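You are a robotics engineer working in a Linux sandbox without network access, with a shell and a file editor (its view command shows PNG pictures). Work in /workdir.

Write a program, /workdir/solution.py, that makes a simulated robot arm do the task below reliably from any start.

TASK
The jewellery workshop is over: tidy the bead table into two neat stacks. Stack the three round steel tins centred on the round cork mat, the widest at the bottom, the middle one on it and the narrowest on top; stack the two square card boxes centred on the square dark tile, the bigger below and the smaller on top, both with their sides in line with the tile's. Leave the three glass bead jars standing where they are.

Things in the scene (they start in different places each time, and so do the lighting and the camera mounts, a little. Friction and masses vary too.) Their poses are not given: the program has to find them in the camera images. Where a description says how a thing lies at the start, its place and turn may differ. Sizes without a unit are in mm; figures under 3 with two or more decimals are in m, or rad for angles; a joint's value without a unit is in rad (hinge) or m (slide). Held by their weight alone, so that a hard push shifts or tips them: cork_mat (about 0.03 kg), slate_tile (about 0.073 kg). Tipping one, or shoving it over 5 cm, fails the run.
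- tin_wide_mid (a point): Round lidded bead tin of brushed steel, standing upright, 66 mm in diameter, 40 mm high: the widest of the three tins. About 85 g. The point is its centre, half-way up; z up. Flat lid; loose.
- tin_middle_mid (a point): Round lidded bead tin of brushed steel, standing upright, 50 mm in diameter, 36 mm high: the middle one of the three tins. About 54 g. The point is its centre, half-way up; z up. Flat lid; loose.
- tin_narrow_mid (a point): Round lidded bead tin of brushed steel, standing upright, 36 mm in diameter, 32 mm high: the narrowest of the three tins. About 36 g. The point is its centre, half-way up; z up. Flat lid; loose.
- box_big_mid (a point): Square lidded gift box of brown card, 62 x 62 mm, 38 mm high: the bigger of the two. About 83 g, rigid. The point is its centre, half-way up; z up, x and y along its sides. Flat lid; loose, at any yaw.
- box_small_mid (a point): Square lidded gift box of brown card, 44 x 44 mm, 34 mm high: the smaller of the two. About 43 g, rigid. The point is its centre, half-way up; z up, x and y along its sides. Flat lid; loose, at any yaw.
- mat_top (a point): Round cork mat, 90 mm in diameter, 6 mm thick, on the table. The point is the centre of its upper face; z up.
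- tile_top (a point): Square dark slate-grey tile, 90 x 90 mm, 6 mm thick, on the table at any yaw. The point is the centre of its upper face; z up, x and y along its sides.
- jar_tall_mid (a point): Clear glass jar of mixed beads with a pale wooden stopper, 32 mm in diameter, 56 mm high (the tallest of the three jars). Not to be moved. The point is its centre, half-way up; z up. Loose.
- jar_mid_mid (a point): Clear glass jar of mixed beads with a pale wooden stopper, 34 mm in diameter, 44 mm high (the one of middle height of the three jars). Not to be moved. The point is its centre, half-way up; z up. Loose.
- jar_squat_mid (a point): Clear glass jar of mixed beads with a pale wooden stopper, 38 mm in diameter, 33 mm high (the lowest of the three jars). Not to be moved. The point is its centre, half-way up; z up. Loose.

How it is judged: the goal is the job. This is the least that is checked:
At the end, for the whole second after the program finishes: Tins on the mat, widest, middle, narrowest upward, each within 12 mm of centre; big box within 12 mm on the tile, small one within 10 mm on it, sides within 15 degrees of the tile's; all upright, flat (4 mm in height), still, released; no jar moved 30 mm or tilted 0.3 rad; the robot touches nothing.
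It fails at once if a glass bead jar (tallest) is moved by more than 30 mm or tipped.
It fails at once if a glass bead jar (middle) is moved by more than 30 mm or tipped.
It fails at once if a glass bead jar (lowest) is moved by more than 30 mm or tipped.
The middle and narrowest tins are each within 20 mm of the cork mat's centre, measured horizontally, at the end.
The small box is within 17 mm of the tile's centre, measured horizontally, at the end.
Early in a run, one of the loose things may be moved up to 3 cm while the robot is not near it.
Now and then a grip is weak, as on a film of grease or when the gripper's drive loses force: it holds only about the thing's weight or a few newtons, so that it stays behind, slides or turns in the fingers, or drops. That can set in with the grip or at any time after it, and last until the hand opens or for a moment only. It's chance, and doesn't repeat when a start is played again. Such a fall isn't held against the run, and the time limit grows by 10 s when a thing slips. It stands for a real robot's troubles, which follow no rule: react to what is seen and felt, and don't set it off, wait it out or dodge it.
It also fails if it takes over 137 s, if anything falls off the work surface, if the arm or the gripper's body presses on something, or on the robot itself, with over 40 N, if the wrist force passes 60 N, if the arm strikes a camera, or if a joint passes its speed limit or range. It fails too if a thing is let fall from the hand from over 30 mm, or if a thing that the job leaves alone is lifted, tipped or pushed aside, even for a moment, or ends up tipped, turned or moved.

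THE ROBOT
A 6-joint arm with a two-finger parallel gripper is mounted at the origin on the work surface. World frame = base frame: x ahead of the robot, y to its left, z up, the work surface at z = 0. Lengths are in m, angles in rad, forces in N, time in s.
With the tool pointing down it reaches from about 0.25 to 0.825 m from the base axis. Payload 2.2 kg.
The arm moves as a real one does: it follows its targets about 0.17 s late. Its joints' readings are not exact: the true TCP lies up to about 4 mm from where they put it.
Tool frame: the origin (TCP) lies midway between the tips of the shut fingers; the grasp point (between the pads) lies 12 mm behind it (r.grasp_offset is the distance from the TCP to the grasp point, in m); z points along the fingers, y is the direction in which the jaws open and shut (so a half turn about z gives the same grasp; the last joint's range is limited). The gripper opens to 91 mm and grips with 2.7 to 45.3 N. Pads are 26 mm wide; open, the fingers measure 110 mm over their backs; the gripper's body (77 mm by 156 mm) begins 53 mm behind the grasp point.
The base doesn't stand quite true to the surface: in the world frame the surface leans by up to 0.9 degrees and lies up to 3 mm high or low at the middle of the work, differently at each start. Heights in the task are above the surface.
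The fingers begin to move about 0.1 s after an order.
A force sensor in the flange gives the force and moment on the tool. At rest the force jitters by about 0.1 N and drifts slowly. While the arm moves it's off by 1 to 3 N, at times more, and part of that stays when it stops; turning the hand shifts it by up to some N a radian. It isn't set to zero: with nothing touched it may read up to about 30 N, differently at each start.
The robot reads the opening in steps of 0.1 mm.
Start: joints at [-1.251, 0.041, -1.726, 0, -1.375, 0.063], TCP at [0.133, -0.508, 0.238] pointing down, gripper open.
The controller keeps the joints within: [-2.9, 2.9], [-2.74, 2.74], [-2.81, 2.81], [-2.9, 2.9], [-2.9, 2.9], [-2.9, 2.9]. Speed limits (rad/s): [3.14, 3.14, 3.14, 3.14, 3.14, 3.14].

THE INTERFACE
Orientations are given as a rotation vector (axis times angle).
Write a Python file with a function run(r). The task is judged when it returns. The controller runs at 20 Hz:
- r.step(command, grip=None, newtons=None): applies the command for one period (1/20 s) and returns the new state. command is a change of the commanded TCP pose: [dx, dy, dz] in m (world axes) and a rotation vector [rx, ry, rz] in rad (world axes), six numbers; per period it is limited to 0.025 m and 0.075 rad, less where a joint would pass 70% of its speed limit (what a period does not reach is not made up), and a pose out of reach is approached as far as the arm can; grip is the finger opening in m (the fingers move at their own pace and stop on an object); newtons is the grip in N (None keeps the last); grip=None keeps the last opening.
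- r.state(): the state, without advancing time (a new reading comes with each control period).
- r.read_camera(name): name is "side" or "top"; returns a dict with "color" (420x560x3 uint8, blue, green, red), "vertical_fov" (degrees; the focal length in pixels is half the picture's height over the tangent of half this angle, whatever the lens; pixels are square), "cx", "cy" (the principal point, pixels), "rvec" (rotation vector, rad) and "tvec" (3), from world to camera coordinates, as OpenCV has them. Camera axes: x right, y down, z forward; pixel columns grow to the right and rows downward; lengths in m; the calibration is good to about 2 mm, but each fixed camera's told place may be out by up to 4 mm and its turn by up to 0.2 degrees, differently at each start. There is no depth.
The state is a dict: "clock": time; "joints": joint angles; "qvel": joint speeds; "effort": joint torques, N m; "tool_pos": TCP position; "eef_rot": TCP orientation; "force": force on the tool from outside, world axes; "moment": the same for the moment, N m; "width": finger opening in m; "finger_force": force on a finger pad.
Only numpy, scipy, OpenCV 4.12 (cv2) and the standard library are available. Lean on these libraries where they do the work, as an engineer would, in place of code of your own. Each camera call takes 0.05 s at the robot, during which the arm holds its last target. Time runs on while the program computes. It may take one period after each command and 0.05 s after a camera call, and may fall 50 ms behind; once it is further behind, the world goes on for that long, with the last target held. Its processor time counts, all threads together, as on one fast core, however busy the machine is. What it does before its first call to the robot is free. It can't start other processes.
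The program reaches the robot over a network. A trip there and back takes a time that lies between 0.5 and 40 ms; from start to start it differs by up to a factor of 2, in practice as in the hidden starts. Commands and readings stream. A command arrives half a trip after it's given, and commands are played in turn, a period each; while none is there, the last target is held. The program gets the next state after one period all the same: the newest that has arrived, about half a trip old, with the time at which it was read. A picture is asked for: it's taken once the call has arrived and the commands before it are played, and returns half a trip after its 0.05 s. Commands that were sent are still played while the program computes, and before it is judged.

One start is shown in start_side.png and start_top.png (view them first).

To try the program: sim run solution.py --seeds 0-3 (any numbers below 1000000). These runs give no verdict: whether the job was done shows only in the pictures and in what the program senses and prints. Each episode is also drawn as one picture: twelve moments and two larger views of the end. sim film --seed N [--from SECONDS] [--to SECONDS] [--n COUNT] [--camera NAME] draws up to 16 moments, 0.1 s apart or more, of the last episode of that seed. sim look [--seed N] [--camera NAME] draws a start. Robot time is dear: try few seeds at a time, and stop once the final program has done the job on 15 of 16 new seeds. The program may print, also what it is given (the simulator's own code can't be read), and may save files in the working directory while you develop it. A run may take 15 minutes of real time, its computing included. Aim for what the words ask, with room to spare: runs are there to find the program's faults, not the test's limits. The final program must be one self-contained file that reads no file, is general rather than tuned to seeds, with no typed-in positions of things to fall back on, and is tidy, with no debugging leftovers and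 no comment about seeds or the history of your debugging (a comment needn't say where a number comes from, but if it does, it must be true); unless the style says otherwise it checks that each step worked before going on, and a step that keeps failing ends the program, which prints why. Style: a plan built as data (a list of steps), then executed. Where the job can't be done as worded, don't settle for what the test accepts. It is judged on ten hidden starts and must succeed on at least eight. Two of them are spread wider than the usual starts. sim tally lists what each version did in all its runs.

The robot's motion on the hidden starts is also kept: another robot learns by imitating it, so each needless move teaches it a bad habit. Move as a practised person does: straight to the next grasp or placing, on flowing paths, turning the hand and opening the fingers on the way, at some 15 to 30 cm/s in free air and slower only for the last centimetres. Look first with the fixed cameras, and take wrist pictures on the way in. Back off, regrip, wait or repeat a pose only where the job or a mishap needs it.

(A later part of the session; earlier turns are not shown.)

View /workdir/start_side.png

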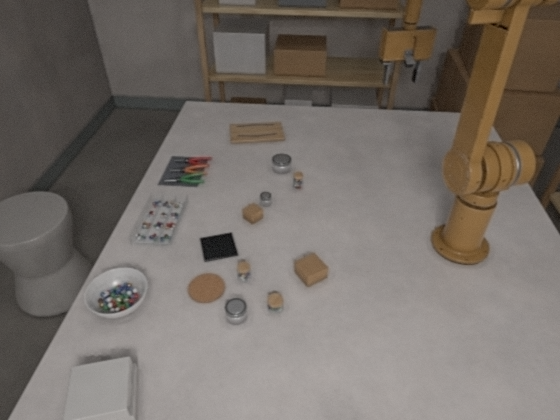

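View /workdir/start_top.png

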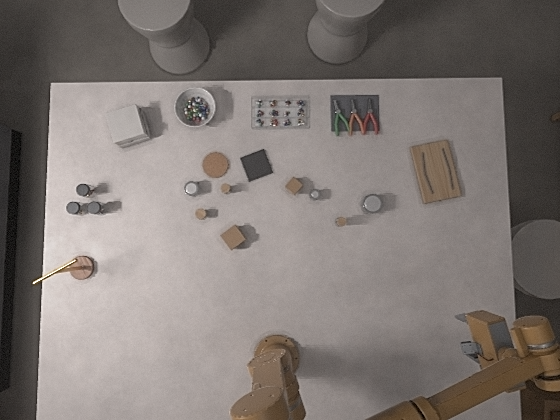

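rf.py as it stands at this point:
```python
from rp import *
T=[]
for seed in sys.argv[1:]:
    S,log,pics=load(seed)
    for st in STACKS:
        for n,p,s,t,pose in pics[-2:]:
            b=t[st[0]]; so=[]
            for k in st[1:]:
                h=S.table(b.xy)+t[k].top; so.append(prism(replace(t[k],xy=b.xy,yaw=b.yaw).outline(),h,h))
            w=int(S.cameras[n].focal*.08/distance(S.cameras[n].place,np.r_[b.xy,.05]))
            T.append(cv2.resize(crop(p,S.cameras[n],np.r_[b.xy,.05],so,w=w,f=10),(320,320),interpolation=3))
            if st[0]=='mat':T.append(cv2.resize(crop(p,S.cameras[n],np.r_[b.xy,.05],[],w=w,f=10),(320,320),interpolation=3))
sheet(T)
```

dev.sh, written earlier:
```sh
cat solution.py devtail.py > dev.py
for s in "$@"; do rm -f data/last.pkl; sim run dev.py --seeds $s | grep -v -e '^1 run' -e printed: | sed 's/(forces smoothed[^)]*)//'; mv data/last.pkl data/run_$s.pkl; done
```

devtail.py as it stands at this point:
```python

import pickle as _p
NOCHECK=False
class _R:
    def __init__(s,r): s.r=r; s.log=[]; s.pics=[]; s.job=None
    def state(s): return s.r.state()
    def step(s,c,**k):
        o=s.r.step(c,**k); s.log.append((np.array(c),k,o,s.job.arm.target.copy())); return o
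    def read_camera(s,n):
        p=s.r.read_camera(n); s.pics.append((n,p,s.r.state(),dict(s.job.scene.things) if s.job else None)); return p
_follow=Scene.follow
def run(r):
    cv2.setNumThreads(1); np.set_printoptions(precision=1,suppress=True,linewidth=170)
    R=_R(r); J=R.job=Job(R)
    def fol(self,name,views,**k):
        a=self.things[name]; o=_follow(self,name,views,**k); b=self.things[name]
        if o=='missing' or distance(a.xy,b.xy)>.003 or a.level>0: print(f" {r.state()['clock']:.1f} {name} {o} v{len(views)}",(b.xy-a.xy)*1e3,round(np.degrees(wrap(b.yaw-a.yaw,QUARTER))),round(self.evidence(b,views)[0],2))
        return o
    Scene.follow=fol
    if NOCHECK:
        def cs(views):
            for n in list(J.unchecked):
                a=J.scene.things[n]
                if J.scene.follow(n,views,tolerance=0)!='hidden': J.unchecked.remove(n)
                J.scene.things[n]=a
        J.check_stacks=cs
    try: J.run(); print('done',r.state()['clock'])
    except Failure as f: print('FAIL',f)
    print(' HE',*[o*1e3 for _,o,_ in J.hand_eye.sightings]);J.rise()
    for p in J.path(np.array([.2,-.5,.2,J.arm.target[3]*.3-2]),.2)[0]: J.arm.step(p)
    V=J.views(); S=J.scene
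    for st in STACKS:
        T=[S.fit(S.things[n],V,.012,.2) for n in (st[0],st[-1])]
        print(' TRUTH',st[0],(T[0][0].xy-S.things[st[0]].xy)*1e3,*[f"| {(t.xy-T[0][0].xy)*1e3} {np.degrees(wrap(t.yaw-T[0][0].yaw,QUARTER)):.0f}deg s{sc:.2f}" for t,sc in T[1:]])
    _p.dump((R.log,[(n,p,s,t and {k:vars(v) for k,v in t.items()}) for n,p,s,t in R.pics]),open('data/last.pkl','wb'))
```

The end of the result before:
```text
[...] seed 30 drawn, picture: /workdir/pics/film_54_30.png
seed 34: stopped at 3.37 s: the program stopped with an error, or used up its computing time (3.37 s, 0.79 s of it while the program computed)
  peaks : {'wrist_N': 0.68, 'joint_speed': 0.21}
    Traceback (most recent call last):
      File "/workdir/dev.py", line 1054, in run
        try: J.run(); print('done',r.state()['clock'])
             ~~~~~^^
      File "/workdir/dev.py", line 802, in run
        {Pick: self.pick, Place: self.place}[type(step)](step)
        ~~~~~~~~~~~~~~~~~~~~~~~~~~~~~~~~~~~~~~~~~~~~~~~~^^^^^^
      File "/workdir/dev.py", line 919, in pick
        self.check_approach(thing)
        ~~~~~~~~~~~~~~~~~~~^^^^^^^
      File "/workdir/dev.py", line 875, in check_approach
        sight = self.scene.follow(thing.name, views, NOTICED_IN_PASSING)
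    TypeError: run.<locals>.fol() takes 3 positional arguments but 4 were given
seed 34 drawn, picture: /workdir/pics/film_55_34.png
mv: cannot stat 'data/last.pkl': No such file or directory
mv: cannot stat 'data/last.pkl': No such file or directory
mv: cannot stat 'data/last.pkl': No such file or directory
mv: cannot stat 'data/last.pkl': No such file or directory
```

```bash
cd /workdir; sed -i 's/def fol(self,name,views,\*\*k)/def fol(self,name,views,*x,**k)/; s/_follow(self,name,views,\*\*k)/_follow(self,name,views,*x,**k)/' devtail.py; bash dev.sh 20 28 30 | grep -v HE
cp devtail.py devtail0.py; cat >> devtail.py <<'E'
_step=Arm.step; _n=[0]
def _st(self,pose=None):
    if self.state['finger_force']>5 and abs(self.state['width']-.066)<.002:
        _n[0]+=1
        if _n[0]==20: self.opening=.075
    _step(self,pose)
Arm.step=_st
E
bash dev.sh 34| grep -v HE; cp devtail0.py devtail.py; wc solution.py; python3 rf.py 20 28 30 34
```

View /workdir/v.png

```text
seed 20: ran (40.45 s, 1.73 s of it while the program computed)
  peaks : {'wrist_N': 11.03, 'joint_speed': 0.57}
     4.0 middle tin moved v2 [-18.5  -9.5] 0 0.56
     9.8 big box moved v1 [-1.5  2. ] 0 0.55
     14.1 wide tin moved v1 [-0.5 -0.5] 0 0.5
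     18.2 middle tin moved v1 [ 1.5 -2. ] 0 0.57
     23.1 narrow tin moved v1 [ 1.5 -1. ] 0 0.59
     29.7 small box hidden v2 [0. 0.] 0 0.42
    29.7 s: the small box is hidden
     29.9 small box hidden v2 [0. 0.] 0 0.42
     31.7 big box moved v2 [-3.  -5.5] -3 0.37
     31.7 narrow tin there v2 [0. 0.] 0 0.52
    33.0 s: the small box is hidden
     33.4 small box missing v2 [0. 0.] 0 0.01
     35.3 narrow tin there v2 [0. 0.] 0 0.52
    done 35.5
     TRUTH mat [0.5 0.5] | [ 1.9 -0.2] 0deg s0.57
     TRUTH tile [0. 0.] | [-2.6  3.1] -1deg s0.42
seed 20 drawn, picture: /workdir/pics/film_56_20.png
seed 28: ran (35.12 s, 1.04 s of it while the program computed)
  peaks : {'wrist_N': 12.72, 'joint_speed': 0.26}
     4.0 middle tin moved v2 [-18.  -4.] 0 0.52
     8.0 wide tin hidden v1 [0. 0.] 0 0.0
     9.1 wide tin moved v2 [-1.  0.] 0 0.64
     13.0 big box moved v1 [3.  1.5] -2 0.56
     18.2 middle tin moved v1 [ 0.5 -0.5] 0 0.54
    20.1 s: the narrow tin slipped out of the fingers
     20.5 big box there v2 [0. 0.] 0 0.71
     20.5 middle tin there v2 [0. 0.] 0 0.58
     25.0 narrow tin moved v1 [-0.5 -0.5] 0 0.58
     30.6 small box moved v2 [0.5 2. ] -3 0.66
    done 30.625
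     TRUTH mat [-2.  3.] | [ 1.6 -2.2] 0deg s0.57
     TRUTH tile [0.5 0. ] | [1.5 2. ] -2deg s0.67
seed 28 drawn, picture: /workdir/pics/film_57_28.png
seed 30: ran (31.74 s, 0.98 s of it while the program computed)
  peaks : {'wrist_N': 11.77, 'joint_speed': 0.26}
     5.7 small box moved v2 [-20.  20.] -1 0.46
     9.8 big box moved v1 [1.5 0.5] 0 0.54
     14.4 small box moved v1 [0.5 2.5] 1 0.57
     19.2 wide tin moved v1 [2.  4.5] 0 0.51
     23.4 middle tin moved v1 [ 2.  -0.5] 0 0.73
     28.0 narrow tin moved v2 [ 1.5 -3.5] 0 0.74
    done 28.0333
     TRUTH mat [-1.5  0. ] | [ 6.4 -1.7] 0deg s0.57
     TRUTH tile [0. 0.] | [-2.5  4.7] 0deg s0.44
seed 30 drawn, picture: /workdir/pics/film_58_30.png
seed 34: ran (43.83 s, 1.19 s of it while the program computed)
  peaks : {'wrist_N': 10.31, 'joint_speed': 0.39}
     4.5 middle tin moved v2 [-12.   13.5] 0 0.56
    5.8 s: the wide tin slipped out of the fingers
     6.2 wide tin moved v2 [ 26.5 -14. ] 0 0.55
     13.4 wide tin moved v1 [1.5 1.5] 0 0.67
     21.5 middle tin moved v1 [0.5 5. ] 0 0.51
     27.6 narrow tin moved v1 [0. 4.] 0 0.51
     30.3 tall jar missing v1 [0. 0.] 0 0.29
     34.5 big box hidden v1 [0. 0.] 0 0.0
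     35.6 big box moved v2 [-1.   3.5] 0 0.69
     40.8 small box moved v2 [-1. -1.] -1 0.48
    done 40.8083
     TRUTH mat [-1.  3.] | [1.8 0.3] 0deg s0.59
     TRUTH tile [0. 0.] | [-1.8  1.7] -3deg s0.54
seed 34 drawn, picture: /workdir/pics/film_59_34.png
 1027  5729 49669 solution.py
```

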